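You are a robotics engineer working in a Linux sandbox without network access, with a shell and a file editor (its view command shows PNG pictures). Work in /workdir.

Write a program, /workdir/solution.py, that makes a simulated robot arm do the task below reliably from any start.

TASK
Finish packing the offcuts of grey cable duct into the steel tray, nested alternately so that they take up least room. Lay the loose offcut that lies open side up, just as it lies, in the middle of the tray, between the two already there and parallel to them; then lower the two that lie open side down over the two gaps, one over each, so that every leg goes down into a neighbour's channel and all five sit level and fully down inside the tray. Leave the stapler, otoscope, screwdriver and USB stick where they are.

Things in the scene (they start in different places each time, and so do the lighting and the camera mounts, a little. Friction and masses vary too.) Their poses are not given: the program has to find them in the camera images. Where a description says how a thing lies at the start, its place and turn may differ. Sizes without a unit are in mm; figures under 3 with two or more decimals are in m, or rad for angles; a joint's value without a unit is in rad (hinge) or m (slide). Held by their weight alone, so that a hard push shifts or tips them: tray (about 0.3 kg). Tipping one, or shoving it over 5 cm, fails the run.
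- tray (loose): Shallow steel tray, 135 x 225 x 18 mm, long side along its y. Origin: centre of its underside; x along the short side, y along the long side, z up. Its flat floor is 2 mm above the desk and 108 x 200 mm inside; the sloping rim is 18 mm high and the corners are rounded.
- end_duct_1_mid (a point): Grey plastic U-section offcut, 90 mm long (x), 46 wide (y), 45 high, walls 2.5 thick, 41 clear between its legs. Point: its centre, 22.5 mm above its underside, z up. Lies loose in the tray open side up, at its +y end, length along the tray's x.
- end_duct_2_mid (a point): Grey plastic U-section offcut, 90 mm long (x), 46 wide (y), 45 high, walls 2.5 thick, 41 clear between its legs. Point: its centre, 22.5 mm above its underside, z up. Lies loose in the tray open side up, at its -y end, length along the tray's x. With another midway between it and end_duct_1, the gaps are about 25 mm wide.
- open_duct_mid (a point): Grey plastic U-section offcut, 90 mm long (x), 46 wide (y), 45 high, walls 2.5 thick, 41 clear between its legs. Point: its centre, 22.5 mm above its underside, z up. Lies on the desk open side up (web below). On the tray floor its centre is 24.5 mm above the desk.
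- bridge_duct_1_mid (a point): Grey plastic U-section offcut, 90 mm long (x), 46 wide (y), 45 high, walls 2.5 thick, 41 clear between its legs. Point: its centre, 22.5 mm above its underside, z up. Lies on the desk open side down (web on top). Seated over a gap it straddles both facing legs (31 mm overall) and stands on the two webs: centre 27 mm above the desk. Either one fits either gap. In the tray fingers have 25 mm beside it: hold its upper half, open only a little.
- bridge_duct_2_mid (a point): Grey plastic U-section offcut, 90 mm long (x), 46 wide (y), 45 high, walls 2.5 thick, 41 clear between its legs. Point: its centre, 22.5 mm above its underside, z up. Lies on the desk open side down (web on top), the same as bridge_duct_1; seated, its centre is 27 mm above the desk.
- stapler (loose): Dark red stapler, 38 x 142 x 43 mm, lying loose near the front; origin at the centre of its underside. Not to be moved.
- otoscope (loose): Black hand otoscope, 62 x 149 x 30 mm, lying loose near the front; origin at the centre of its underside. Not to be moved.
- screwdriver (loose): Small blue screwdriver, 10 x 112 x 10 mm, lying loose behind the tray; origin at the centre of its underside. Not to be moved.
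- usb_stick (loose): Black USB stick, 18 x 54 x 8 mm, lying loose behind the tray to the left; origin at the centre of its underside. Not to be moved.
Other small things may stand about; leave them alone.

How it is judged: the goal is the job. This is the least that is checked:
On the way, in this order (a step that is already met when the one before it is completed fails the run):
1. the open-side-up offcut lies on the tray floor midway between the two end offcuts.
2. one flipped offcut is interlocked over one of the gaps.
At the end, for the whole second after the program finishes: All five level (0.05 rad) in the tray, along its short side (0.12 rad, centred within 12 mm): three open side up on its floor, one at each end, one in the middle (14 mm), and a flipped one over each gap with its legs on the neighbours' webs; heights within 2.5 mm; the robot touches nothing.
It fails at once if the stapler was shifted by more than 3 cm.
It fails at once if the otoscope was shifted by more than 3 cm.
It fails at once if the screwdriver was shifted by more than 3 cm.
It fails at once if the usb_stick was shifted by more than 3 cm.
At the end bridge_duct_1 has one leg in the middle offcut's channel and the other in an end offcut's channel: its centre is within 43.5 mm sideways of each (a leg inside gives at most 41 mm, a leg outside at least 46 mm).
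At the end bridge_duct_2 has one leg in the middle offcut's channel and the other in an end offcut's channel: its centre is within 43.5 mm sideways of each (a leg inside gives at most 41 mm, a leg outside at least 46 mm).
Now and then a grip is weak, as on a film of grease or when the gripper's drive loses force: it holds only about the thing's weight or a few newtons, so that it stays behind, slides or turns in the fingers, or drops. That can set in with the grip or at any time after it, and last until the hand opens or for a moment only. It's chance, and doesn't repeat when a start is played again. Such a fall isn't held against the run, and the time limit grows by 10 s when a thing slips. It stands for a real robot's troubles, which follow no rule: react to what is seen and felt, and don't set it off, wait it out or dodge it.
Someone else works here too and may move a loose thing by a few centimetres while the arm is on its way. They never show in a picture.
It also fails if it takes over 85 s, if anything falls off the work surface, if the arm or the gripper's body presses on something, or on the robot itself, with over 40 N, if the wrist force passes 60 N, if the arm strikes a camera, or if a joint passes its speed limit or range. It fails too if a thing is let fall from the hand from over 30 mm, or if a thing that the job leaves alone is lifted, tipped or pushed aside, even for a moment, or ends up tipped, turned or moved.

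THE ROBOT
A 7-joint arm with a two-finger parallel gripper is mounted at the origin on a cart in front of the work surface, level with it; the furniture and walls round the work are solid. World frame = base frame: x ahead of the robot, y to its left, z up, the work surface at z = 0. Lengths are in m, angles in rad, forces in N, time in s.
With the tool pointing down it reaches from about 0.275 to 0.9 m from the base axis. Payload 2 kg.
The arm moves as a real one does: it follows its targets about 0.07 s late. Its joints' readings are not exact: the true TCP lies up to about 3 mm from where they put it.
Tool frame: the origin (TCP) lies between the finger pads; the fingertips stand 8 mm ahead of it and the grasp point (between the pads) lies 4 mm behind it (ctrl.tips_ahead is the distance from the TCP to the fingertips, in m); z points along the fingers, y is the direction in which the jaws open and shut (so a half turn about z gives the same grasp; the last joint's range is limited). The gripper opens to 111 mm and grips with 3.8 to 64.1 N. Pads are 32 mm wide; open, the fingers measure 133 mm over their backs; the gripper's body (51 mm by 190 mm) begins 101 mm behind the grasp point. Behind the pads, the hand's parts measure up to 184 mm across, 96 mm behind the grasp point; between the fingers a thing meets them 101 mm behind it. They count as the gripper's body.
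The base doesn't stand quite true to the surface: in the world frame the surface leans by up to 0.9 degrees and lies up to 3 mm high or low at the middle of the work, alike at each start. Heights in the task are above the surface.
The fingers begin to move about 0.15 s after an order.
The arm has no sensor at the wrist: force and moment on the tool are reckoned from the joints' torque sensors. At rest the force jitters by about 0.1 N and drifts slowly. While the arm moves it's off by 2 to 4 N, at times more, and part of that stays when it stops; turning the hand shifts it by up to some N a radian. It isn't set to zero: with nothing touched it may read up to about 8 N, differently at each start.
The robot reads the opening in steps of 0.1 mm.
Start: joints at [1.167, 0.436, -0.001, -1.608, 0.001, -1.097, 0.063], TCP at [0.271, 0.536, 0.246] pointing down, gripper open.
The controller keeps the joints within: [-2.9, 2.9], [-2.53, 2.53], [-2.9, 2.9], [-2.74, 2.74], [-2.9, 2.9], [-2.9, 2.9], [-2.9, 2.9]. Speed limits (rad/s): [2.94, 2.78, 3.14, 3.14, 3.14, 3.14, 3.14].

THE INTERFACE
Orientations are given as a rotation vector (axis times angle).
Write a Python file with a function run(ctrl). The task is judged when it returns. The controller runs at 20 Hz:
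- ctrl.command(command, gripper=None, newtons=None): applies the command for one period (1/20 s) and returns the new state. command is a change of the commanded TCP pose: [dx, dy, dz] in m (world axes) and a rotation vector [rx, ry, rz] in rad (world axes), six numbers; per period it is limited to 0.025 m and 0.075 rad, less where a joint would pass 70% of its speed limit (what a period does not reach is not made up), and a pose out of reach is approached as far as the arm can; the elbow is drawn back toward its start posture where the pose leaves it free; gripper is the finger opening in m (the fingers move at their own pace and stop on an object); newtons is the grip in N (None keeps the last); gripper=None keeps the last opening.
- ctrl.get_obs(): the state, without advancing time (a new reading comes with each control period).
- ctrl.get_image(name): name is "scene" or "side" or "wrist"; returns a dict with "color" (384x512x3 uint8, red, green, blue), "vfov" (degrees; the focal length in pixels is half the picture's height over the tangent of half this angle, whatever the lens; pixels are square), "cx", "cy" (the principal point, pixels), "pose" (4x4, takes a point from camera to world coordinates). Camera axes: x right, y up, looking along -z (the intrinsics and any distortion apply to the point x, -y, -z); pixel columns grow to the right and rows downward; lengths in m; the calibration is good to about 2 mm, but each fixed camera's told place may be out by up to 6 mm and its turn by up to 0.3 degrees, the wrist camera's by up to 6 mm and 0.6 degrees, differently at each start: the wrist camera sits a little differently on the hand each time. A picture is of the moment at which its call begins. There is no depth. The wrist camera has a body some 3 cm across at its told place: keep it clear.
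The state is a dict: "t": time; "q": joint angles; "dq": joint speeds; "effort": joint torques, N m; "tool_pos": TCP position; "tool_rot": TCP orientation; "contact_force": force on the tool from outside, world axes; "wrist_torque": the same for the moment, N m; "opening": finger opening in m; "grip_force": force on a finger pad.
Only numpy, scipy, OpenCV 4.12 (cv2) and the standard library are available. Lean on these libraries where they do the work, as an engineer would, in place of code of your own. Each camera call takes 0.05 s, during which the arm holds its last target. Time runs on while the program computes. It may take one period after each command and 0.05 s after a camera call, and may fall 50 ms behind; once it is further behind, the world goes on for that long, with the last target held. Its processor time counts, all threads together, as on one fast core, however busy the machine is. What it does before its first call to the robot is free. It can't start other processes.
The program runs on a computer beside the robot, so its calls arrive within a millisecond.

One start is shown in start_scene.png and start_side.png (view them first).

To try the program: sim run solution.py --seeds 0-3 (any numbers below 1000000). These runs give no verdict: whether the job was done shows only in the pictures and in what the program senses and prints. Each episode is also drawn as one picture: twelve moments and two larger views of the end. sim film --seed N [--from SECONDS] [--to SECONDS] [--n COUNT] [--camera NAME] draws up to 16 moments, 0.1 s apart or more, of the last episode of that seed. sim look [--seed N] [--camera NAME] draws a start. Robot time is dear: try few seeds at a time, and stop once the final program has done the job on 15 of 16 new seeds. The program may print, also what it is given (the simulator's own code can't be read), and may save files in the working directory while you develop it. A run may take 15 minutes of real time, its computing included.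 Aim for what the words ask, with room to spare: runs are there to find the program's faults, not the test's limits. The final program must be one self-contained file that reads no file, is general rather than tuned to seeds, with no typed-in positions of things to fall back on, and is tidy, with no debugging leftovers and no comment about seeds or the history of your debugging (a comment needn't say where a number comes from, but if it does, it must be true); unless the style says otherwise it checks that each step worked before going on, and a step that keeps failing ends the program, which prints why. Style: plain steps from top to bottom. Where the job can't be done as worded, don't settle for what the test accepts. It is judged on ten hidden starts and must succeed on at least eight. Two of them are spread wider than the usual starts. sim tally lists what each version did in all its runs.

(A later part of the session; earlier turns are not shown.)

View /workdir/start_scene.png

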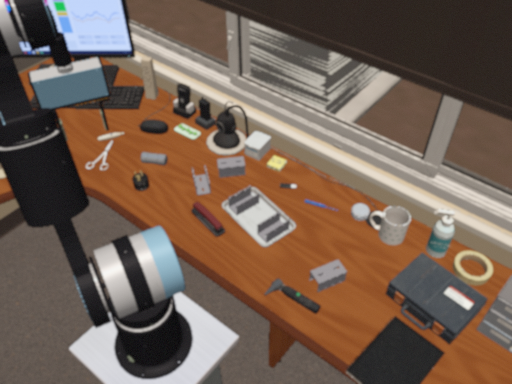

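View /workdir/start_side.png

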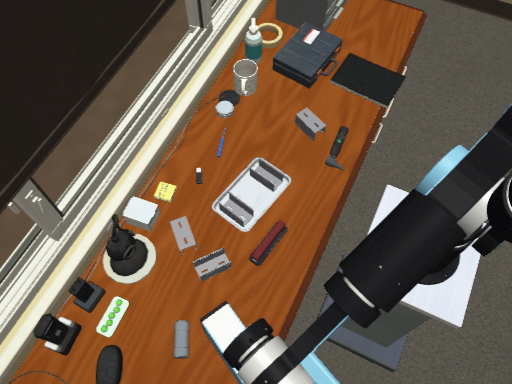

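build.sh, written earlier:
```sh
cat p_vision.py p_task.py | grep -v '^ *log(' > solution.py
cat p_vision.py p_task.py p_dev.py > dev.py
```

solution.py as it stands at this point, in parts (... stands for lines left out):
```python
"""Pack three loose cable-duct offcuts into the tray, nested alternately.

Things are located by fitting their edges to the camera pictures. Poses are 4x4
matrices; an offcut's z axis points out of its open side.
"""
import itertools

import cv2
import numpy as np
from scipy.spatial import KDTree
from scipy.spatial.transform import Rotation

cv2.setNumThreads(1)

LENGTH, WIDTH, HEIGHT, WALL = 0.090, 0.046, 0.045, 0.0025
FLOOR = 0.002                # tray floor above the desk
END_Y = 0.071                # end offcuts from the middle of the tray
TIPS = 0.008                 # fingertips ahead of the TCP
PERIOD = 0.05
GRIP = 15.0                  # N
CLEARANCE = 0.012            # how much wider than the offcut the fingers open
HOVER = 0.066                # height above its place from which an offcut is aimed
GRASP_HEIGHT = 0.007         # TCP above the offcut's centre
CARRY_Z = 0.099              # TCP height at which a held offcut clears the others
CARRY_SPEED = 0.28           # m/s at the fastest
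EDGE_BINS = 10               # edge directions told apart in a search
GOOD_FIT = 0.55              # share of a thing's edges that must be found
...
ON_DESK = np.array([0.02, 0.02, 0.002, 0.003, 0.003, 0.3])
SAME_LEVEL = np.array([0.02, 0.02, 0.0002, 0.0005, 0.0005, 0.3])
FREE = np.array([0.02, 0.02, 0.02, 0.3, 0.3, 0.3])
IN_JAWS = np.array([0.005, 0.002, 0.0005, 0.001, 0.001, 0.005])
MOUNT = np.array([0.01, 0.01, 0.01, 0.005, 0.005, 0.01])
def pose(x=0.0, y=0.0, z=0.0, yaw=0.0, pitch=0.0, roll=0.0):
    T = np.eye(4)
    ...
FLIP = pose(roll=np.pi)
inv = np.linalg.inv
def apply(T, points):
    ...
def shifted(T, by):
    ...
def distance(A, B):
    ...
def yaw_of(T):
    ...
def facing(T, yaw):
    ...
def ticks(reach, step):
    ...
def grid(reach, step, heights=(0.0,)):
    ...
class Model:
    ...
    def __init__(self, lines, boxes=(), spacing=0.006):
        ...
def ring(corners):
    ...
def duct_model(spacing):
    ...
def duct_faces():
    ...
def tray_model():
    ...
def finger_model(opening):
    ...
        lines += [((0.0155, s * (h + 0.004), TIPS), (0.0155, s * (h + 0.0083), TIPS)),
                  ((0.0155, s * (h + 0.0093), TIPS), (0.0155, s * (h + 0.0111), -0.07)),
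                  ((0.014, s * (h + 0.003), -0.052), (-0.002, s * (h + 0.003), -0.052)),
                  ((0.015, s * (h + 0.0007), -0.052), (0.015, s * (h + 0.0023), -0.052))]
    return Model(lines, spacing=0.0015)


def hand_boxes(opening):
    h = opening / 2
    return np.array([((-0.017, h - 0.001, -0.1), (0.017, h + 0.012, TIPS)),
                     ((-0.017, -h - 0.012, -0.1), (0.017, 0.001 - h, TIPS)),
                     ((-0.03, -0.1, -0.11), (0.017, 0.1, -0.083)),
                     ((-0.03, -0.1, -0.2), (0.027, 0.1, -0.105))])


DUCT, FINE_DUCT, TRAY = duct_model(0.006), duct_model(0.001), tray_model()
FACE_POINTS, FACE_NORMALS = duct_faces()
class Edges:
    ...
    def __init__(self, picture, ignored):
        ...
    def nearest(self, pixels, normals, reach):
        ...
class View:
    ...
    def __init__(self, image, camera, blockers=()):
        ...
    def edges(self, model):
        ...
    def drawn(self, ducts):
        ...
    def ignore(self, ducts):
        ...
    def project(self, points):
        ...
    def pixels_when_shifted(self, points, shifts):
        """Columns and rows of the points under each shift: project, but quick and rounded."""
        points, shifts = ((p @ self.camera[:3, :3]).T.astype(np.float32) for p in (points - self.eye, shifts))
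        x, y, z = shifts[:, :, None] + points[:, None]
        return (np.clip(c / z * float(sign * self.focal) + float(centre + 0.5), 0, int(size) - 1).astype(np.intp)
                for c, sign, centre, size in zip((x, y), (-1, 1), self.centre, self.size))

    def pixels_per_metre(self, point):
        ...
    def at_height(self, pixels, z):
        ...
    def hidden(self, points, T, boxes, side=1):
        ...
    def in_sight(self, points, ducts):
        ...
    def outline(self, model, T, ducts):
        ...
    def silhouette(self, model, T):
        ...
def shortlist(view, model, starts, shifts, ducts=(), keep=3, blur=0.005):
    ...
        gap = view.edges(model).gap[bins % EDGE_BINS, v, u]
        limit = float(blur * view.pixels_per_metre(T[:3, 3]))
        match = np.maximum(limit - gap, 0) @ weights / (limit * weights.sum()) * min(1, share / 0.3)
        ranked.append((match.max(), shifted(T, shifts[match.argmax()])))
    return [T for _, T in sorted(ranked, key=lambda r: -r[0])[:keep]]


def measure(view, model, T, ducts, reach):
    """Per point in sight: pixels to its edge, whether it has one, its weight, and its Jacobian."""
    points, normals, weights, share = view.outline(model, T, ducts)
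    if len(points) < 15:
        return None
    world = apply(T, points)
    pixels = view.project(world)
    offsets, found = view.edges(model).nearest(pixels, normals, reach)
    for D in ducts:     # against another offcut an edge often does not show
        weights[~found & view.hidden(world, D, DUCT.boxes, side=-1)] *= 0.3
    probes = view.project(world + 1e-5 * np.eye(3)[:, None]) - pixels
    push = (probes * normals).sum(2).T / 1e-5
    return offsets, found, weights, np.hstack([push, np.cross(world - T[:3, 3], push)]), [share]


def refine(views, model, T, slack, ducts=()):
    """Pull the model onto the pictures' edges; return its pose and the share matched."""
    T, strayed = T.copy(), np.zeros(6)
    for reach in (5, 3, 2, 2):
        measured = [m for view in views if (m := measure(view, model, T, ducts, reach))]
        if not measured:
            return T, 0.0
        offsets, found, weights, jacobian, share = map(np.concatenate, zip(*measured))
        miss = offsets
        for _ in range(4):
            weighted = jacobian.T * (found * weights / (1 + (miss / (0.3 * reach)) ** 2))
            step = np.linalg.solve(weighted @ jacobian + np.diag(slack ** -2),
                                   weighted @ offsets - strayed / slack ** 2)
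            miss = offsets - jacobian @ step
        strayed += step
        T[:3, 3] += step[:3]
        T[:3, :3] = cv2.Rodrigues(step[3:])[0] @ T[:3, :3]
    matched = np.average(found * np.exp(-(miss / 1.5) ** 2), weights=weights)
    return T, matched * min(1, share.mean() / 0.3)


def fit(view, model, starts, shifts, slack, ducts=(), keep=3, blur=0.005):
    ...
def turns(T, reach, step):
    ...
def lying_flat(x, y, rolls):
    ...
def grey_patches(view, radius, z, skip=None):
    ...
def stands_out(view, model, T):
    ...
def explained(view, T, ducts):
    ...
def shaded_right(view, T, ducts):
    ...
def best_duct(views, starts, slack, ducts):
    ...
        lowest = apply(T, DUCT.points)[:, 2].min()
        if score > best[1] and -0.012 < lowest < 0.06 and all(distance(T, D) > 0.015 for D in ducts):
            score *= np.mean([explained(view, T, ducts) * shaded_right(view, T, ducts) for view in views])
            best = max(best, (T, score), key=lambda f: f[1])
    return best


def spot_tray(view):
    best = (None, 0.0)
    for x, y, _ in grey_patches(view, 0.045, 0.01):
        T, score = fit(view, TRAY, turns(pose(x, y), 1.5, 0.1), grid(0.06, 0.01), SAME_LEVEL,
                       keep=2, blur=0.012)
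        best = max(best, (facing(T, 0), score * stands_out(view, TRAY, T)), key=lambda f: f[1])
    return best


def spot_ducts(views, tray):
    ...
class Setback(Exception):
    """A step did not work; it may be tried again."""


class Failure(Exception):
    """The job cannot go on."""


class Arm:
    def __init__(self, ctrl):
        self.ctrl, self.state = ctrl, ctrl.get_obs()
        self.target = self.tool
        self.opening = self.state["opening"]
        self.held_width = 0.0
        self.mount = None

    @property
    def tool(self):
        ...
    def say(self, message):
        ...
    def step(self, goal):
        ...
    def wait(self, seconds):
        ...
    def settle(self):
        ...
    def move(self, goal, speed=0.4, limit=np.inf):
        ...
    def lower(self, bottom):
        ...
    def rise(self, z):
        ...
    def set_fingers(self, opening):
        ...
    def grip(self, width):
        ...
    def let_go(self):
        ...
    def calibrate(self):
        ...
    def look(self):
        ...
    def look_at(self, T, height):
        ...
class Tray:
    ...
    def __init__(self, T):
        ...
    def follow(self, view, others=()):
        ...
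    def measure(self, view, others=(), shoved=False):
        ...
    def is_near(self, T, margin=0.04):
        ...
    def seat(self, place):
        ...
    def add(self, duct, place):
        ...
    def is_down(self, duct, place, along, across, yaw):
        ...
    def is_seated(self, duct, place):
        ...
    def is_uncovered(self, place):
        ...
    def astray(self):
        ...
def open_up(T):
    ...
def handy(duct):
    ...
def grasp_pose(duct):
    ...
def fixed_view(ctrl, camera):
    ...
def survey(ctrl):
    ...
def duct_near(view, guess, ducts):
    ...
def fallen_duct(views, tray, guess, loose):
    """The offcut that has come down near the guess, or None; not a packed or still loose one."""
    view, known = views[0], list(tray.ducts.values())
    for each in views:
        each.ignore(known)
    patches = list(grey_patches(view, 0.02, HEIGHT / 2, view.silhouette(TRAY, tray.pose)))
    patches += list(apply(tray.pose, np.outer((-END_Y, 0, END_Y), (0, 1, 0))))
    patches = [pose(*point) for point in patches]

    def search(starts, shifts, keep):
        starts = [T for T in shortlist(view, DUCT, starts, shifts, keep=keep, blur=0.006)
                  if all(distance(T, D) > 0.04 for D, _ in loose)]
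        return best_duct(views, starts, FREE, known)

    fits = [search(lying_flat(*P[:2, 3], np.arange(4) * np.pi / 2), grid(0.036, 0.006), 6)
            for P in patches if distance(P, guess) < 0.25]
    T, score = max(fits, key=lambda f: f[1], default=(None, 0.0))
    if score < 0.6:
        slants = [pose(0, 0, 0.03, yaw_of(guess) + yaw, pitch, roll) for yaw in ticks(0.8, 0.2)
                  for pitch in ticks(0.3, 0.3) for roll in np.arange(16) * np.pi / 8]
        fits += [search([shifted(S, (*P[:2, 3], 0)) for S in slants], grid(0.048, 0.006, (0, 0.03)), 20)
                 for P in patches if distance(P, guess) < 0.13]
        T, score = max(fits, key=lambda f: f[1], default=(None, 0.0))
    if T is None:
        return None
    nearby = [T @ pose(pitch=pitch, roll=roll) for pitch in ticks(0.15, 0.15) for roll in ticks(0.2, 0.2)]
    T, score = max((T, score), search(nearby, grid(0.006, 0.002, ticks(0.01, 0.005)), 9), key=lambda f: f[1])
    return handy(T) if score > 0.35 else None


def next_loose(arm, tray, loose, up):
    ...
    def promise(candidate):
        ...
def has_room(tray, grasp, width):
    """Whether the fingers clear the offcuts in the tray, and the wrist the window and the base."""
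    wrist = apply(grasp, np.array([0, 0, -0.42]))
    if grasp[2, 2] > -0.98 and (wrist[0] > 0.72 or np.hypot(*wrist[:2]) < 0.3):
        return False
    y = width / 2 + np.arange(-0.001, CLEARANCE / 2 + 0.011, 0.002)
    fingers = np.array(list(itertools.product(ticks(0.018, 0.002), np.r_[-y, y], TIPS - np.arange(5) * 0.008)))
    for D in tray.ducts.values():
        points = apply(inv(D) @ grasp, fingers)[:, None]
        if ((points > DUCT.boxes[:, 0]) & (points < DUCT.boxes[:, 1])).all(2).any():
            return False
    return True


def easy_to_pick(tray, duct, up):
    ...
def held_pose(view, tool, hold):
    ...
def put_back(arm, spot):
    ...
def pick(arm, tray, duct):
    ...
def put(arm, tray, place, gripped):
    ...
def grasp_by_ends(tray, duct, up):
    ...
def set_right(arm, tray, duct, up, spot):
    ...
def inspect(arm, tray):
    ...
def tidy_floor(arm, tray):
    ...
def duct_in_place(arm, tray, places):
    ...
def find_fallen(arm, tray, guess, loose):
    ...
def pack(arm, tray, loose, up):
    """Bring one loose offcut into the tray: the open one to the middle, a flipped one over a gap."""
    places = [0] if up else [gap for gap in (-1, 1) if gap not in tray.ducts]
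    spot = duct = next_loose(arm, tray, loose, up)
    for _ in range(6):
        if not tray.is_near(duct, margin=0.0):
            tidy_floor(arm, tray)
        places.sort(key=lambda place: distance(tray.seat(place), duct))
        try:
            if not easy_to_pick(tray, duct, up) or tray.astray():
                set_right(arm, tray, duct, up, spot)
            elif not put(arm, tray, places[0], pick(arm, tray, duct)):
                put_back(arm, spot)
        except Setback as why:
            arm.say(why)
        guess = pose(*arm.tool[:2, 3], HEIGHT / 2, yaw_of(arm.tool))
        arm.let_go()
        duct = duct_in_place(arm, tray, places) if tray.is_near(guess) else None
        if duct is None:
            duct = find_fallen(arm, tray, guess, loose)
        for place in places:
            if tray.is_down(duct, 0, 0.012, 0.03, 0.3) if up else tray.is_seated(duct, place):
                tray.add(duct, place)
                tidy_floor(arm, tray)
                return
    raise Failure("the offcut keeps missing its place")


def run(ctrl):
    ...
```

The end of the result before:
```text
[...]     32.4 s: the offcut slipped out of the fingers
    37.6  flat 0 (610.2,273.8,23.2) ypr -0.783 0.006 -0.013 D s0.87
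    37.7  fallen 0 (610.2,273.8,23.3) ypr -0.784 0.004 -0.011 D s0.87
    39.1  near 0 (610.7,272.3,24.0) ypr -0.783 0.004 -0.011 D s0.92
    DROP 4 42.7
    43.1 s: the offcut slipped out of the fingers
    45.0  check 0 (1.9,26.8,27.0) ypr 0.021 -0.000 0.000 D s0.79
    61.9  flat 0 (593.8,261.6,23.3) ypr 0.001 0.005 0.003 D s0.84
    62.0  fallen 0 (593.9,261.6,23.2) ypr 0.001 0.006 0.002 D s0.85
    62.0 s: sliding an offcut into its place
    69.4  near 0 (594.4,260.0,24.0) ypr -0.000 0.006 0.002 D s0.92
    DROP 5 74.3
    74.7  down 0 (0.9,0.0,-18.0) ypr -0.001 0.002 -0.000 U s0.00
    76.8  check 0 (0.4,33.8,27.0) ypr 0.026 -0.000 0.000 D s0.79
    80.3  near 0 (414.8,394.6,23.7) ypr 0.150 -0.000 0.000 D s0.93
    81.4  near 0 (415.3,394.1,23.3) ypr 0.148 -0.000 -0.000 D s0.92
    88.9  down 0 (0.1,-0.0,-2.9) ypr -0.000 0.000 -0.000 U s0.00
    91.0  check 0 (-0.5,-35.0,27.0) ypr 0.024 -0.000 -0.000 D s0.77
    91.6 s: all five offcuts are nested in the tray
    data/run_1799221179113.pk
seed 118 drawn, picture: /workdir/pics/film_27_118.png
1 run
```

```bash
cd /workdir; python3 - <<'E'
s=open('/workdir/p_vision.py').read()
def rep(a,b):
    global s
    assert a in s, a
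    s=s.replace(a,b)
rep('''Things are located by fitting their edges to the camera pictures. Poses are 4x4
matrices; an offcut's z axis points out of its open side.
''','''1. Calibrate the wrist camera on the fingers.
2. Spot the tray and the loose offcuts with a fixed camera.
3. For the open offcut, then for each flipped one: measure it with the wrist camera,
   pick it, aim it between its neighbours, lower it until it rests, and look whether
   it is seated. One that slips is found again, set right if need be, and tried anew.
4. Check that all five are in their places.

Things are located by fitting their edges to the pictures. Poses are 4x4 matrices;
an offcut's x axis runs along it and its z axis points out of its open side.
''')
rep('''        return (np.clip(c / z * float(sign * self.focal) + float(centre + 0.5), 0, int(size) - 1).astype(np.intp)
                for c, sign, centre, size in zip((x, y), (-1, 1), self.centre, self.size))
''','''        (cx, cy), (width, height), focal = self.centre.tolist(), self.size.tolist(), float(self.focal)
        return (np.clip(cx + 0.5 - focal * x / z, 0, width - 1).astype(int),
                np.clip(cy + 0.5 + focal * y / z, 0, height - 1).astype(int))
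''')
rep("PERIOD = 0.05\n","PERIOD = 0.05                # s\n")
rep('''def hand_boxes(opening):
''','''def hand_boxes(opening):
    """The fingers, their slides and the gripper's body, in the tool frame."""
''')
rep("def measure(view, model","def edge_offsets(view, model"); rep("m := measure(view","m := edge_offsets(view")
rep('''def spot_tray(view):
''','''def spot_tray(view):
    """The likeliest tray as (pose, score)."""
''')
open('/workdir/p_vision.py','w').write(s)
s=open('/workdir/p_task.py').read()
rep('''    T, score = max((T, score), search(nearby, grid(0.006, 0.002, ticks(0.01, 0.005)), 9), key=lambda f: f[1])
''','''    fits.append(search(nearby, grid(0.006, 0.002, ticks(0.01, 0.005)), 9))
    T, score = max(fits, key=lambda f: f[1])
''')
rep('''    fingers = np.array(list(itertools.product(ticks(0.018, 0.002), np.r_[-y, y], TIPS - np.arange(5) * 0.008)))
''','''    z = TIPS - np.arange(5) * 0.008
    fingers = np.array(list(itertools.product(ticks(0.018, 0.002), np.r_[-y, y], z)))
''')
rep('''        for place in places:
            if tray.is_down(duct, 0, 0.012, 0.03, 0.3) if up else tray.is_seated(duct, place):
''','''        # The open offcut need only stand between the end ones: from there it can be slid.
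        for place in places:
            if tray.is_down(duct, place, 0.012, 0.03, 0.3) if up else tray.is_seated(duct, place):
''')
rep('''class Arm:
''','''class Arm:
    """Motion, fingers and wrist camera. While something is held, every step watches for its loss."""

''')
open('/workdir/p_task.py','w').write(s)
E
sh build.sh; awk 'length>110{print FILENAME":"FNR": "length}' solution.py; sed -n '/^def spot_tray/,$p' solution.py
```

```text
def spot_tray(view):
    """The likeliest tray as (pose, score)."""
    best = (None, 0.0)
    for x, y, _ in grey_patches(view, 0.045, 0.01):
        T, score = fit(view, TRAY, turns(pose(x, y), 1.5, 0.1), grid(0.06, 0.01), SAME_LEVEL,
                       keep=2, blur=0.012)
        best = max(best, (facing(T, 0), score * stands_out(view, TRAY, T)), key=lambda f: f[1])
    return best


def spot_ducts(views, tray):
    """Likely offcuts on the desk as (pose, score), likeliest first."""
    found = []
    for view in views:
        for x, y, _ in grey_patches(view, 0.02, HEIGHT / 2, view.silhouette(TRAY, tray)):
            T, score = fit(view, DUCT, lying_flat(x, y, (0, np.pi)), grid(0.024, 0.004), SAME_LEVEL,
                           keep=4, blur=0.006)
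            found.append((T, score * stands_out(view, DUCT, T)))
    found.sort(key=lambda f: -f[1])
    return [(T, score) for i, (T, score) in enumerate(found)
            if score > 0.3 and all(distance(T, S) > WIDTH for S, _ in found[:i])]


# --------------------------------------------------------------------- arm

class Setback(Exception):
    """A step did not work; it may be tried again."""


class Failure(Exception):
    """The job cannot go on."""


class Arm:
    """Motion, fingers and wrist camera. While something is held, every step watches for its loss."""

    def __init__(self, ctrl):
        self.ctrl, self.state = ctrl, ctrl.get_obs()
        self.target = self.tool
        self.opening = self.state["opening"]
        self.held_width = 0.0
        self.mount = None

    @property
    def tool(self):
        T = pose(*self.state["tool_pos"])
        T[:3, :3] = Rotation.from_rotvec(self.state["tool_rot"]).as_matrix()
        return T

    def say(self, message):
        print(f"{self.ctrl.get_obs()['t']:.1f} s: {message}")

    def step(self, goal):
        turn = Rotation.from_matrix(goal[:3, :3] @ self.target[:3, :3].T).as_rotvec()
        command = np.r_[goal[:3, 3] - self.target[:3, 3], turn]
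        self.state = self.ctrl.command(command, gripper=self.opening, newtons=GRIP)
        self.target = goal
        if self.state["opening"] < self.held_width - 0.005:
            self.held_width = 0.0
            raise Setback("the offcut slipped out of the fingers")

    def wait(self, seconds):
        for _ in range(round(seconds / PERIOD)):
            self.step(self.target)

    def settle(self):
        """Come to rest; if a speed limit has kept the arm short of its target, make that up."""
        for _ in range(3):
            self.wait(0.25)
            off = inv(self.target) @ self.tool
            if np.linalg.norm(off[:3, 3]) < 0.008 and Rotation.from_matrix(off[:3, :3]).magnitude() < 0.02:
                return
            self.wait(0.4)
            goal, self.target = self.target, self.tool
            self.move(goal, speed=0.1)
        raise Failure("the arm cannot reach its target")

    def move(self, goal, speed=0.4, limit=np.inf):
        """Glide to goal; back off if the force changes by more than limit."""
        start = self.target
        a, b = (np.r_[T[:3, 3], Rotation.from_matrix((T @ FLIP)[:3, :3]).as_euler("ZYX")]
                for T in (start, goal))
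        way, turn = np.linalg.norm((b - a)[:3]), np.linalg.norm((b - a)[3:])
        seconds = max(1.9 * way / speed, 1.9 * turn / 1.4, 2.6 * np.sqrt(way), 0.2)
        unloaded = self.state["contact_force"]
        for s in np.linspace(0, 1, int(seconds / PERIOD) + 2)[1:]:
            self.step(pose(*(a + (b - a) * s ** 3 * (10 - 15 * s + 6 * s * s))) @ FLIP)
            if np.linalg.norm(self.state["contact_force"] - unloaded) > limit:
                self.step(self.tool @ pose(z=-0.002))
                raise Setback("the fingers ran into something")

    def lower(self, bottom):
        """Go straight down, creeping near the height bottom; return whether something is met."""
        forces = [self.state["contact_force"][2]]
        while self.target[2, 3] > bottom - 0.006:
            left = self.target[2, 3] - bottom
            speed = min(0.015 * len(forces), np.clip(4 * (left - 0.005), 0.010, 0.045))
            self.step(shifted(self.target, (0, 0, -speed * PERIOD)))
            forces.append(self.state["contact_force"][2])
            if forces[-1] - np.median(forces[-12:]) > 3:
                self.step(shifted(self.target, (0, 0, self.tool[2, 3] - self.target[2, 3])))
                return True
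        return False

    def rise(self, z):
        self.move(shifted(self.target, (0, 0, max(0, z - self.target[2, 3]))))

    def set_fingers(self, opening):
        self.opening = opening
        self.wait(0.25)
        for _ in range(40):
            before = self.state["opening"]
            self.wait(PERIOD)
            if abs(self.state["opening"] - before) < 0.0002:
                return

    def grip(self, width):
        self.set_fingers(width - 0.016)
        if abs(self.state["opening"] - width) > 0.003:
            raise Setback("the fingers did not close on the offcut")
        self.held_width = width

    def let_go(self):
        """Open only a little and draw the fingers back."""
        opening = max(self.opening, self.held_width + CLEARANCE, WIDTH + CLEARANCE)
        self.held_width = 0.0
        self.set_fingers(opening)
        self.move(self.target @ pose(z=-0.035))
        self.opening = WIDTH + CLEARANCE

    def calibrate(self):
        """Find where the wrist camera really sits from how it sees the fingers."""
        image = self.ctrl.get_image("wrist")
        told = inv(self.tool) @ image["pose"]
        hand, score = fit(View(image, told), finger_model(self.state["opening"]), [np.eye(4)],
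                          grid(0.008, 0.001, ticks(0.006, 0.002)), MOUNT, blur=0.003)
        if score < GOOD_FIT:
            raise Failure("the wrist camera does not see the fingers")
        self.mount = inv(hand) @ told

    def look(self):
        """Settle and take a wrist picture; return it and the tool pose at that moment."""
        self.settle()
        tool, opening = self.tool, self.state["opening"]
        return View(self.ctrl.get_image("wrist"), tool @ self.mount, [(tool, hand_boxes(opening))]), tool

    def look_at(self, T, height):
        """Take a picture from above T, with T clear of the fingers."""
        self.move(pose(*T[:3, 3], yaw_of(T)) @ pose(-0.045, 0, height) @ FLIP)
        return self.look()[0]


# -------------------------------------------------------------------- tray

class Tray:
    """The tray and the offcuts in it, by their place: -2 and 2 ends, 0 middle, -1 and 1 gaps."""

    def __init__(self, T):
        self.pose = T
        self.ducts = {end: self.seat(end) for end in (-2, 2)}

    def follow(self, view, others=()):
        """Find the tray again, with other offcuts in the way; return whether it is seen."""
        T, score = fit(view, TRAY, turns(self.pose, 0.3, 0.06), grid(0.05, 0.006), ON_DESK,
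                       [*self.ducts.values(), *others], blur=0.008)
        if score < GOOD_FIT:
            return False
        self.ducts = {place: T @ inv(self.pose) @ D for place, D in self.ducts.items()}
        self.pose = T
        return True

    def measure(self, view, others=(), shoved=False):
        """Bring the offcuts' poses up to date and return the worst score.

        If they may have been shoved, uncovered ones that are not seen well are sought further off.
        """
        scores = []
        for place, D in self.ducts.items():
            rest = [S for other, S in self.ducts.items() if other != place] + list(others)
            T, score = fit(view, DUCT, turns(D, 0.08, 0.04), grid(0.01, 0.002), SAME_LEVEL, rest)
            if shoved and score < 0.7 and self.is_uncovered(place):
                starts = shortlist(view, DUCT, turns(D, 0.3, 0.05), grid(0.042, 0.003), rest)
                far, far_score = best_duct([view], starts, SAME_LEVEL, rest)
                if far_score > max(score, 0.45) and all(distance(far, S) > 0.04 for S in rest):
                    T, score = far, max(far_score, GOOD_FIT)
            if score >= GOOD_FIT:
                self.ducts[place] = T
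            scores.append(score)
        return min(scores)

    def is_near(self, T, margin=0.04):
        x, y = np.abs((inv(self.pose) @ T)[:2, 3])
        return x < 0.068 + margin and y < 0.113 + margin

    def seat(self, place):
        """Where the offcut for a place belongs: at an end, or midway between its neighbours."""
        if abs(place) == 2:
            return self.pose @ pose(0, END_Y * place / 2, FLOOR + HEIGHT / 2)
        step = 2 if place == 0 else 1
        sides = [inv(self.pose) @ self.ducts[side] for side in (place - step, place + step)]
        y, yaw = np.mean([(S[1, 3] - S[0, 3] * np.tan(yaw_of(S)), yaw_of(S)) for S in sides], axis=0)
        if place == 0:
            return self.pose @ pose(0, y, FLOOR + HEIGHT / 2, yaw)
        return self.pose @ pose(0, y, FLOOR + WALL + HEIGHT / 2, yaw) @ FLIP

    def add(self, duct, place):
        """Note the offcut as packed, level at the height of its place."""
        seat = self.seat(place)
        off = inv(seat) @ facing(duct, yaw_of(self.pose))
        self.ducts[place] = seat @ pose(*off[:2, 3], yaw=yaw_of(off))

    def is_down(self, duct, place, along, across, yaw):
        """Whether the offcut is level at the height of the place, and within these limits of it."""
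        off = inv(self.seat(place)) @ facing(duct, yaw_of(self.pose))
        return (np.all(np.abs(off[:3, 3]) < (along, across, 0.008))
                and abs(yaw_of(off)) < yaw and off[2, 2] > np.cos(0.1))

    def is_seated(self, duct, place):
        return self.is_down(duct, place, 0.009, *((0.003, 0.05) if place == 0 else (0.0065, 0.08)))

    def is_uncovered(self, place):
        """Whether the place is on the floor, with no flipped offcut hooked over it."""
        return place % 2 == 0 and place - 1 not in self.ducts and place + 1 not in self.ducts

    def astray(self):
        """The places, ends first, whose offcuts are uncovered and not where they belong."""
        return [place for place, D in self.ducts.items()
                if self.is_uncovered(place) and not self.is_seated(D, place)]


# ------------------------------------------------------------------- steps

def open_up(T):
    return T[2, 2] > 0


def handy(duct):
    """The offcut's pose with its x pointing away from the robot, which suits the wrist's range."""
    return facing(duct, np.arctan2(duct[1, 3], duct[0, 3]) / 2)


def grasp_pose(duct):
    """The tool pose with the fingers on the upper half of the offcut's legs."""
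    return (duct @ FLIP if open_up(duct) else duct) @ pose(z=-GRASP_HEIGHT)


def fixed_view(ctrl, camera):
    image = ctrl.get_image(camera)
    return View(image, image["pose"])


def survey(ctrl):
    """The tray, and the likely loose offcuts with their scores, as a fixed camera sees them."""
    for camera in ("side", "scene"):
        view = fixed_view(ctrl, camera)
        T, score = spot_tray(view)
        if score > 0.45:
            return Tray(T), spot_ducts([view], T)
    raise Failure("the tray cannot be seen")


def duct_near(view, guess, ducts):
    """The offcut that lies within a few centimetres of the guess, either way up, or None."""
    starts = [T for side in (guess, guess @ FLIP)
              for T in shortlist(view, DUCT, turns(side, 0.6, 0.1), grid(0.048, 0.004), ducts)]
    T, score = best_duct([view], starts, ON_DESK, ducts)
    return facing(T, yaw_of(guess)) if score > 0.45 else None


def fallen_duct(views, tray, guess, loose):
    """The offcut that has come down near the guess, or None; not a packed or still loose one."""
    view, known = views[0], list(tray.ducts.values())
    for each in views:
        each.ignore(known)
    patches = list(grey_patches(view, 0.02, HEIGHT / 2, view.silhouette(TRAY, tray.pose)))
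    patches += list(apply(tray.pose, np.outer((-END_Y, 0, END_Y), (0, 1, 0))))
    patches = [pose(*point) for point in patches]

    def search(starts, shifts, keep):
        starts = [T for T in shortlist(view, DUCT, starts, shifts, keep=keep, blur=0.006)
                  if all(distance(T, D) > 0.04 for D, _ in loose)]
        return best_duct(views, starts, FREE, known)

    fits = [search(lying_flat(*P[:2, 3], np.arange(4) * np.pi / 2), grid(0.036, 0.006), 6)
            for P in patches if distance(P, guess) < 0.25]
    T, score = max(fits, key=lambda f: f[1], default=(None, 0.0))
    if score < 0.6:
        slants = [pose(0, 0, 0.03, yaw_of(guess) + yaw, pitch, roll) for yaw in ticks(0.8, 0.2)
                  for pitch in ticks(0.3, 0.3) for roll in np.arange(16) * np.pi / 8]
        fits += [search([shifted(S, (*P[:2, 3], 0)) for S in slants], grid(0.048, 0.006, (0, 0.03)), 20)
                 for P in patches if distance(P, guess) < 0.13]
        T, score = max(fits, key=lambda f: f[1], default=(None, 0.0))
    if T is None:
        return None
    nearby = [T @ pose(pitch=pitch, roll=roll) for pitch in ticks(0.15, 0.15) for roll in ticks(0.2, 0.2)]
    fits.append(search(nearby, grid(0.006, 0.002, ticks(0.01, 0.005)), 9))
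    T, score = max(fits, key=lambda f: f[1])
    return handy(T) if score > 0.35 else None


def next_loose(arm, tray, loose, up):
    """Visit the likely offcuts until one proves to lie the wanted way up; take it off the list."""
    visited = []

    def promise(candidate):
        T, score = candidate
        return score - 0.25 * (open_up(T) != up) - 0.3 * sum(distance(T, V) < 0.03 for V in visited)

    for _ in range(5):
        if max(map(promise, loose), default=0) < 0.45:
            loose[:] = spot_ducts([fixed_view(arm.ctrl, camera) for camera in ("side", "scene")], tray.pose)
        if not loose:
            break
        loose.sort(key=promise)
        guess = handy(loose[-1][0])
        duct = duct_near(arm.look_at(guess, 0.11), guess, list(tray.ducts.values()))
        if duct is not None and open_up(duct) == up:
            loose.pop()
            return duct
        visited.append(guess)
    raise Failure(f"no loose offcut is found lying open side {'up' if up else 'down'}")


def has_room(tray, grasp, width):
    """Whether the fingers clear the offcuts in the tray, and the wrist the window and the base."""
    wrist = apply(grasp, np.array([0, 0, -0.42]))
    if grasp[2, 2] > -0.98 and (wrist[0] > 0.72 or np.hypot(*wrist[:2]) < 0.3):
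        return False
    y = width / 2 + np.arange(-0.001, CLEARANCE / 2 + 0.011, 0.002)
    z = TIPS - np.arange(5) * 0.008
    fingers = np.array(list(itertools.product(ticks(0.018, 0.002), np.r_[-y, y], z)))
    for D in tray.ducts.values():
        points = apply(inv(D) @ grasp, fingers)[:, None]
        if ((points > DUCT.boxes[:, 0]) & (points < DUCT.boxes[:, 1])).all(2).any():
            return False
    return True


def easy_to_pick(tray, duct, up):
    """Whether the offcut lies the right way up, nearly level, with room for a finger each side."""
    return (open_up(duct) == up and abs(duct[2, 1]) < 0.15 and abs(duct[2, 0]) < 0.4
            and has_room(tray, grasp_pose(duct), WIDTH))


def held_pose(view, tool, hold):
    """Where the held offcut is now, if it has at most slid along the pads; otherwise None."""
    T, score = refine([view], DUCT, tool @ hold, IN_JAWS)
    slides = np.array([(x, 0, z) for x in ticks(0.014, 0.002) for z in np.arange(1, 8) * 0.003])
    slid, slid_score = fit(view, DUCT, [tool @ hold], slides @ tool[:3, :3].T, IN_JAWS)
    if slid_score > max(score + 0.15, GOOD_FIT):
        return slid
    return T if score > 0.45 else None


def put_back(arm, spot):
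    """Lower the held offcut onto the spot, a pose in which it lay before."""
    arm.rise(CARRY_Z)
    grasp = grasp_pose(spot)
    arm.move(shifted(grasp, (0, 0, arm.target[2, 3] - grasp[2, 3])), speed=CARRY_SPEED)
    arm.lower(grasp[2, 3])


def pick(arm, tray, duct):
    """Grasp the offcut where it is now and lift it; return its pose in the tool frame."""
    for _ in range(4):
        arm.move(grasp_pose(duct) @ pose(z=-0.038))
        seen = duct_near(arm.look()[0], duct, list(tray.ducts.values()))
        if seen is None or open_up(seen) != open_up(duct):
            raise Setback("the offcut is no longer under the hand")
        moved, duct = distance(seen, duct), seen
        if moved < 0.005:
            break
    else:
        raise Setback("the offcut does not keep still")
    arm.move(grasp_pose(duct), speed=0.025 if tray.is_near(duct, margin=0.01) else 0.07, limit=8)
    arm.grip(WIDTH)
    arm.rise(max(CARRY_Z, arm.target[2, 3] + 0.05))

    hold = inv(grasp_pose(duct)) @ duct
    view, tool = arm.look()
    held = held_pose(view, tool, hold)
    if held is None or distance(held, tool @ hold) > 0.008 or arm.state["grip_force"] < GRIP / 2:
        put_back(arm, duct)
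        raise Setback("the grip is poor, so the offcut is put back")
    return hold


def put(arm, tray, place, gripped):
    """Carry the held offcut over its place and lower it; return whether it came to rest there."""
    hold, catches = gripped.copy(), 0
    for _ in range(5):
        arm.move(shifted(tray.seat(place), (0, 0, HOVER)) @ inv(hold), speed=CARRY_SPEED)
        view, tool = arm.look()
        held = held_pose(view, tool, gripped)
        if held is not None:
            hold[:3, 3] = (inv(tool) @ held)[:3, 3]
        if not tray.follow(view, [tool @ hold]):
            tray.follow(arm.look_at(tray.pose, 0.16), [arm.tool @ hold])
            continue
        tray.measure(view, [tool @ hold], shoved=catches > 0)
        seated = tray.seat(place) @ inv(hold)
        if distance(shifted(seated, (0, 0, HOVER)), tool) > 0.012:
            continue
        arm.move(shifted(seated, (0, 0, HEIGHT + 0.009)))
        if not arm.lower(seated[2, 3]):
            arm.say("no firm contact was felt at the bottom")
        if arm.tool[2, 3] < seated[2, 3] + 0.025:
            return True
        arm.say("the offcut caught on the way down")
        catches += 1
        if catches == 2:
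            break
    return False


def grasp_by_ends(tray, duct, up):
    """A grasp on the ends of an awkwardly lying offcut, and the hand's lean for laying it down.

    Leaning one way to take it and the other way to lay it down rolls it up to a quarter turn.
    Where the hand has no room to lean it goes straight down, and only levels the offcut.
    """
    upright = handy(pose(*duct[:3, 3], yaw_of(duct) - np.pi / 2, roll=np.arcsin(duct[2, 0]))) @ FLIP
    top = upright[:3, :3].T @ duct[:3, 2] * (1 if up else -1)
    roll = np.arctan2(top[0], -top[2])
    levelling = (roll + np.pi / 4) % (np.pi / 2) - np.pi / 4
    rolls = [roll] if abs(roll) < 1.9 else [levelling + s * np.sign(roll) * np.pi / 2 for s in (1, -1)]
    for take, lay in [(-r / 2, r / 2) for r in rolls if abs(r) < 1.9] + [(0, levelling)]:
        grasp = upright @ pose(pitch=take)
        ends = apply(inv(grasp) @ duct, FINE_DUCT.points[np.abs(FINE_DUCT.points[:, 0]) > LENGTH / 2 - 1e-6])
        depth = ends[:, 2].min() + 0.008
        gripped = ends[ends[:, 2] < depth + TIPS, 0]
        contact = {x: np.sum(np.abs(gripped - x) < 0.013) - 100 * abs(x) for x in ticks(0.03, 0.003)}
        for x in sorted(contact, key=contact.get, reverse=True):
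            if contact[x] > 50 and has_room(tray, grasp @ pose(x, 0, depth), LENGTH):
                return grasp @ pose(x, 0, depth), lay
    raise Failure("there is no room to grip the fallen offcut")


def set_right(arm, tray, duct, up, spot):
    """Take an awkwardly lying offcut and lay it on the free spot of desk, nearer to upright."""
    if abs(duct[2, 0]) > 0.7:
        raise Failure("the fallen offcut stands on its end")
    grasp, lean = grasp_by_ends(tray, duct, up)
    hold = inv(grasp) @ duct
    arm.opening = LENGTH + CLEARANCE
    arm.move(grasp @ pose(z=-0.03))
    arm.settle()
    arm.move(grasp, speed=0.025, limit=8)
    arm.grip(LENGTH)
    arm.rise(arm.target[2, 3] + HOVER)
    # Turned this way the hand leans along the desk, clear of the window and of the robot.
    laid = pose(yaw=np.copysign(np.pi / 2, yaw_of(grasp))) @ FLIP @ pose(pitch=lean)
    laid = shifted(laid, spot[:3, 3] - (laid @ hold)[:3, 3])
    arm.move(shifted(laid, (0, 0, HOVER + 0.01)), speed=CARRY_SPEED)
    arm.settle()
    arm.move(shifted(laid, (0, 0, 0.018)), speed=0.1, limit=8)
    arm.lower(laid[2, 3])


def inspect(arm, tray):
    """Look into the tray from above and bring its pose up to date."""
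    view = arm.look_at(tray.pose, 0.14)
    if not tray.follow(view):
        raise Failure("the tray cannot be seen")
    return view


def tidy_floor(arm, tray):
    """Slide any open offcut that is off its place back there, with the fingers inside its channel."""
    for _ in range(4):
        if not tray.astray():
            return
        place = tray.astray()[0]
        arm.say("sliding an offcut into its place")
        inside = grasp_pose(tray.ducts[place])
        arm.opening = 0.004
        arm.move(inside @ pose(z=-0.035))
        arm.move(inside, speed=0.04, limit=8)
        arm.set_fingers(0.018)
        arm.move(grasp_pose(tray.seat(place)), speed=0.04, limit=8)
        arm.set_fingers(0.010)
        arm.move(arm.target @ pose(z=-0.035))
        arm.opening = WIDTH + CLEARANCE
        tray.ducts[place] = tray.seat(place)
        tray.measure(inspect(arm, tray), shoved=True)
    if tray.astray():
        raise Failure("the open offcuts will not stay in their places")


def duct_in_place(arm, tray, places):
    """The offcut that is down in or about one of the places, or None."""
    view = inspect(arm, tray)
    starts = [T for place in places
              for T in shortlist(view, DUCT, turns(tray.seat(place), 0.1, 0.05), grid(0.012, 0.002))]
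    T, score = best_duct([view], starts, SAME_LEVEL, list(tray.ducts.values()))
    if score < 0.58:
        tray.measure(view, shoved=True)
        return None
    tray.measure(view, [T], shoved=open_up(T))
    return facing(T, yaw_of(tray.pose))


def find_fallen(arm, tray, guess, loose):
    """Look from above and from both sides for the offcut that left the hand at the guess."""
    centre = pose(*guess[:2, 3], HEIGHT / 2, yaw_of(tray.pose))
    for ahead in (0, -0.09, 0.07):
        left, above, right = [arm.look_at(centre @ pose(ahead, y), 0.18) for y in (0.1, 0.01, -0.08)]
        duct = fallen_duct([above, left, right], tray, guess, loose)
        if duct is not None:
            return duct
    raise Failure("the offcut cannot be found again")


def pack(arm, tray, loose, up):
    """Bring one loose offcut into the tray: the open one to the middle, a flipped one over a gap."""
    places = [0] if up else [gap for gap in (-1, 1) if gap not in tray.ducts]
    spot = duct = next_loose(arm, tray, loose, up)
    for _ in range(6):
        if not tray.is_near(duct, margin=0.0):
            tidy_floor(arm, tray)
        places.sort(key=lambda place: distance(tray.seat(place), duct))
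        try:
            if not easy_to_pick(tray, duct, up) or tray.astray():
                set_right(arm, tray, duct, up, spot)
            elif not put(arm, tray, places[0], pick(arm, tray, duct)):
                put_back(arm, spot)
        except Setback as why:
            arm.say(why)
        guess = pose(*arm.tool[:2, 3], HEIGHT / 2, yaw_of(arm.tool))
        arm.let_go()
        duct = duct_in_place(arm, tray, places) if tray.is_near(guess) else None
        if duct is None:
            duct = find_fallen(arm, tray, guess, loose)
        # The open offcut need only stand between the end ones: from there it can be slid.
        for place in places:
            if tray.is_down(duct, place, 0.012, 0.03, 0.3) if up else tray.is_seated(duct, place):
                tray.add(duct, place)
                tidy_floor(arm, tray)
                return
    raise Failure("the offcut keeps missing its place")


def run(ctrl):
    arm = Arm(ctrl)
    try:
        arm.calibrate()
        tray, loose = survey(ctrl)
        arm.opening = WIDTH + CLEARANCE
        pack(arm, tray, loose, up=True)
        pack(arm, tray, loose, up=False)
        pack(arm, tray, loose, up=False)
        worst = tray.measure(inspect(arm, tray))
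        if worst < 0.4 or not all(tray.is_seated(tray.ducts[gap], gap) for gap in (-1, 1)):
            raise Failure("not every offcut is seen in its place at the end")
        arm.say("all five offcuts are nested in the tray")
    except (Failure, Setback) as why:
        arm.say(f"stopped: {why}")
```

```bash
cd /workdir; python3 - <<'E'
s=open('p_task.py').read()
s=s.replace('''        start = self.target
''','').replace("for T in (start, goal))","for T in (self.target, goal))")
open('p_task.py','w').write(s)
E
sh build.sh; cat > ends.py <<'E'
import sys,re,cv2,numpy as np
t=open(sys.argv[1]).read(); a=[]
for s,f in re.findall(r'seed (\d+) drawn, picture: (\S+)',t):
    im=cv2.imread(f)[675:]; w=im[20:290,70:490].copy(); sd=cv2.resize(im[70:400,750:1080],(270,270)); w=np.hstack([w,sd]); cv2.putText(w,s,(5,22),0,.8,(255,255,255),2); a.append(w)
a+=[a[0]*0]*(len(a)%2)
cv2.imwrite('m.png',np.vstack([np.hstack(a[i:i+2]) for i in range(0,len(a),2)]))
E
sim run solution.py --seeds 2000-2003 > f1.txt; sim run solution.py --seeds 2004-2007 >> f1.txt; grep -v drawn f1.txt; python3 ends.py f1.txt
```

View /workdir/m.png

```text
seed 2000: ran (39.12 s, 1.02 s of it while the program computed)
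  peaks (forces smoothed over 0.04 s; joint_speed as a share of its limit): {'wrist_N': 16.97, 'joint_speed': 0.34}; upsets: ['open_duct was moved 18 mm at 2.0 s']
  printed:
    37.8 s: all five offcuts are nested in the tray
seed 2001: ran (41.68 s, 1.03 s of it while the program computed)
  peaks (forces smoothed over 0.04 s; joint_speed as a share of its limit): {'wrist_N': 16.05, 'joint_speed': 0.37}
  printed:
    13.4 s: no firm contact was felt at the bottom
    40.4 s: all five offcuts are nested in the tray
seed 2002: ran (38.5 s, 1.1 s of it while the program computed)
  peaks (forces smoothed over 0.04 s; joint_speed as a share of its limit): {'wrist_N': 18.75, 'joint_speed': 0.3}
  printed:
    37.2 s: all five offcuts are nested in the tray
seed 2003: ran (40.23 s, 1.27 s of it while the program computed)
  peaks (forces smoothed over 0.04 s; joint_speed as a share of its limit): {'wrist_N': 22.79, 'joint_speed': 0.31}
  printed:
    38.9 s: all five offcuts are nested in the tray
4 run
seed 2004: ran (38.47 s, 1.42 s of it while the program computed)
  peaks (forces smoothed over 0.04 s; joint_speed as a share of its limit): {'wrist_N': 22.27, 'joint_speed': 0.5}; upsets: ['open_duct was moved 35 mm at 1.8 s']
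  printed:
    37.2 s: all five offcuts are nested in the tray
seed 2005: ran (42.66 s, 1.81 s of it while the program computed)
  peaks (forces smoothed over 0.04 s; joint_speed as a share of its limit): {'wrist_N': 22.78, 'joint_speed': 0.5}; upsets: ['open_duct was moved 27 mm at 4.0 s']
  printed:
    41.4 s: all five offcuts are nested in the tray
seed 2006: ran (39.23 s, 1.52 s of it while the program computed)
  peaks (forces smoothed over 0.04 s; joint_speed as a share of its limit): {'wrist_N': 26.05, 'joint_speed': 0.25}; upsets: ['open_duct was moved 24 mm at 2.2 s']
  printed:
    37.9 s: all five offcuts are nested in the tray
seed 2007: ran (43.33 s, 1.83 s of it while the program computed)
  peaks (forces smoothed over 0.04 s; joint_speed as a share of its limit): {'wrist_N': 25.96, 'joint_speed': 0.45}; upsets: ['open_duct was moved 34 mm at 4.2 s']
  printed:
    42.0 s: all five offcuts are nested in the tray
4 run
```

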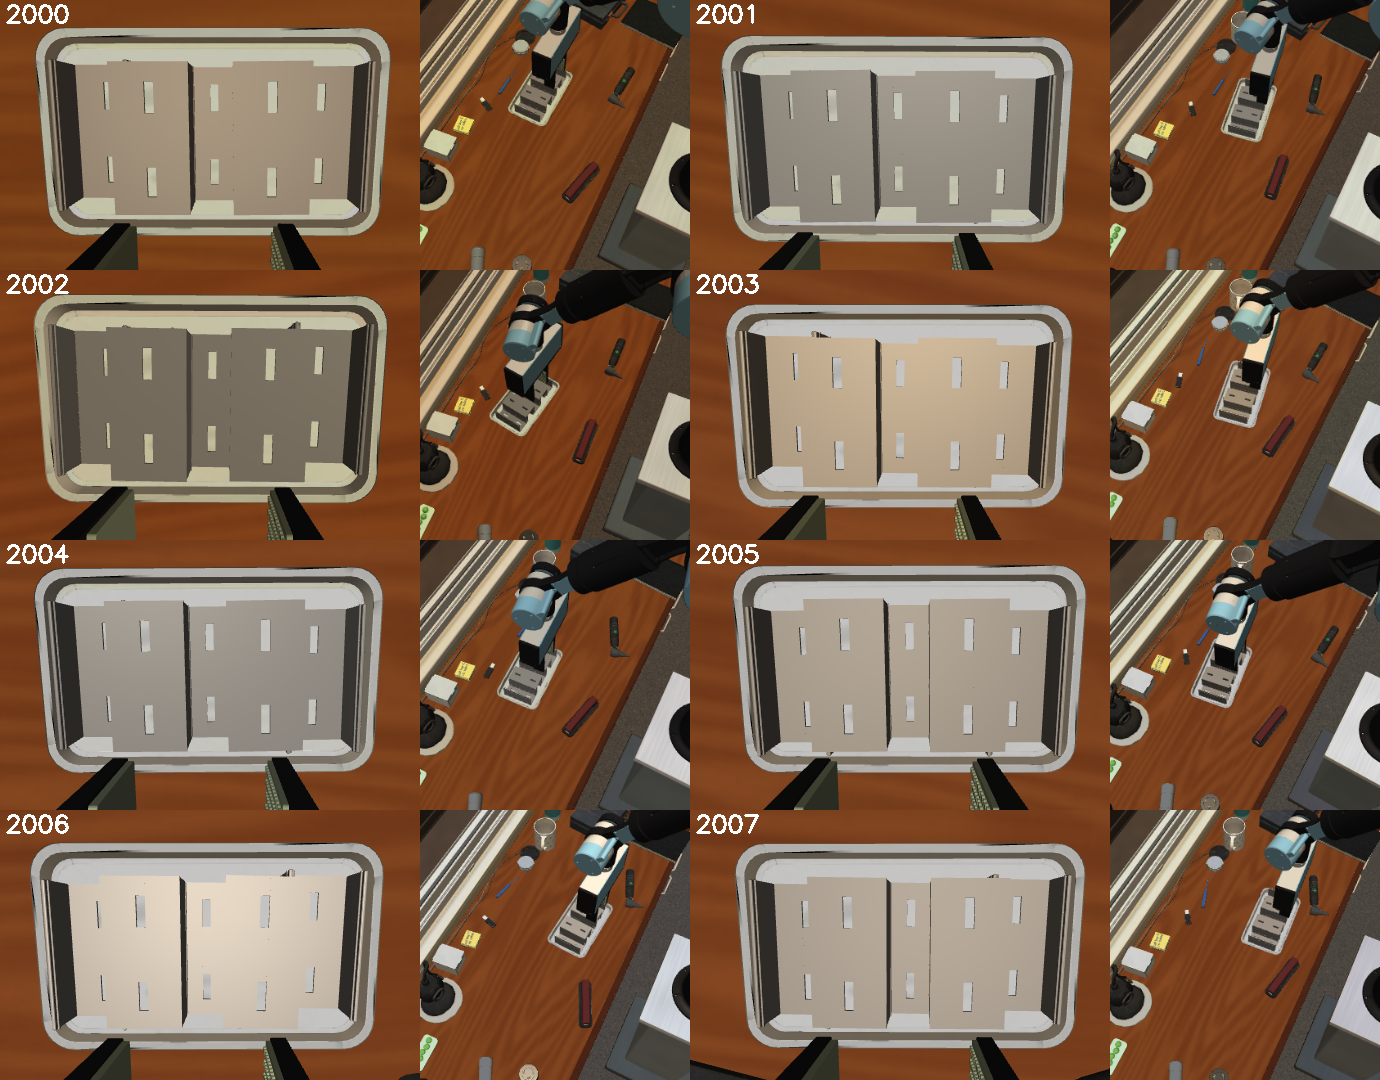

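```bash
cd /workdir; sim run solution.py --seeds 2008-2011 > f2.txt; sim run solution.py --seeds 2012-2015 >> f2.txt; grep -v drawn f2.txt; python3 ends.py f2.txt; sim tally solution.py
```

View /workdir/m.png

```text
seed 2008: ran (41.38 s, 1.48 s of it while the program computed)
  peaks (forces smoothed over 0.04 s; joint_speed as a share of its limit): {'wrist_N': 24.68, 'joint_speed': 0.31}
  printed:
    40.1 s: all five offcuts are nested in the tray
seed 2009: ran (36.9 s, 0.9 s of it while the program computed)
  peaks (forces smoothed over 0.04 s; joint_speed as a share of its limit): {'wrist_N': 25.11, 'joint_speed': 0.31}; upsets: ['open_duct was moved 31 mm at 1.7 s']
  printed:
    35.6 s: all five offcuts are nested in the tray
seed 2010: ran (39.71 s, 1.66 s of it while the program computed)
  peaks (forces smoothed over 0.04 s; joint_speed as a share of its limit): {'wrist_N': 20.46, 'joint_speed': 0.46}
  printed:
    35.5 s: no firm contact was felt at the bottom
    38.4 s: all five offcuts are nested in the tray
seed 2011: ran (54.48 s, 5.38 s of it while the program computed)
  peaks (forces smoothed over 0.04 s; joint_speed as a share of its limit): {'wrist_N': 22.93, 'joint_speed': 0.32}; upsets: ['open_duct was moved 30 mm at 3.2 s']
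  printed:
    50.6 s: the fingers did not close on the offcut
    53.2 s: stopped: not every offcut is seen in its place at the end
4 run
seed 2012: ran (40.07 s, 1.02 s of it while the program computed)
  peaks (forces smoothed over 0.04 s; joint_speed as a share of its limit): {'wrist_N': 18.83, 'joint_speed': 0.26}
  printed:
    35.9 s: no firm contact was felt at the bottom
    38.8 s: all five offcuts are nested in the tray
seed 2013: ran (38.06 s, 0.81 s of it while the program computed)
  peaks (forces smoothed over 0.04 s; joint_speed as a share of its limit): {'wrist_N': 21.23, 'joint_speed': 0.56}; upsets: ['open_duct was moved 24 mm at 1.5 s']
  printed:
    36.8 s: all five offcuts are nested in the tray
seed 2014: ran (37.55 s, 1.2 s of it while the program computed)
  peaks (forces smoothed over 0.04 s; joint_speed as a share of its limit): {'wrist_N': 15.69, 'joint_speed': 0.47}; upsets: ['open_duct was moved 28 mm at 2.3 s']
  printed:
    36.2 s: all five offcuts are nested in the tray
seed 2015: ran (38.66 s, 1.31 s of it while the program computed)
  peaks (forces smoothed over 0.04 s; joint_speed as a share of its limit): {'wrist_N': 18.84, 'joint_speed': 0.59}; upsets: ['open_duct was moved 31 mm at 1.9 s']
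  printed:
    37.4 s: all five offcuts are nested in the tray
4 run
version 1, ex1.py: 1 runs, on seeds 1; peak wrist force 2 N, highest fall 0 mm, largest shift of a thing to be left alone 0 mm
version 2, ex2.py: 4 runs, on seeds 2-5; peak wrist force 2 N, highest fall 0 mm, largest shift of a thing to be left alone 0 mm
version 3, dev.py: 2 runs, on seeds 1-2; peak wrist force 36 N, highest fall 0 mm, largest shift of a thing to be left alone 0 mm
version 4, dev.py: 4 runs, on seeds 2-5; peak wrist force 33 N, highest fall 0 mm, largest shift of a thing to be left alone 0 mm
version 5, devs.py: 2 runs, on seeds 6-7; peak wrist force 21 N, highest fall 59 mm, largest shift of a thing to be left alone 0 mm
version 6, devs.py: 4 runs, on seeds 8-11; peak wrist force 30 N, highest fall 37 mm, largest shift of a thing to be left alone 0 mm
version 7, devs.py: 3 runs, on seeds 8-10; peak wrist force 26 N, highest fall 50 mm, largest shift of a thing to be left alone 0 mm
version 8, devs.py: 1 runs, on seeds 9; peak wrist force 18 N, highest fall 7 mm, largest shift of a thing to be left alone 0 mm
version 9, dev.py: 4 runs, on seeds 12-15; peak wrist force 25 N, highest fall 0 mm, largest shift of a thing to be left alone 0 mm
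version 10, devs.py: 2 runs, on seeds 115,118; peak wrist force 27 N, highest fall 37 mm, largest shift of a thing to be left alone 0 mm
version 11, solution.py as it stands: 16 runs, on seeds 2000-2015; peak wrist force 26 N, highest fall 0 mm, largest shift of a thing to be left alone 0 mm
```

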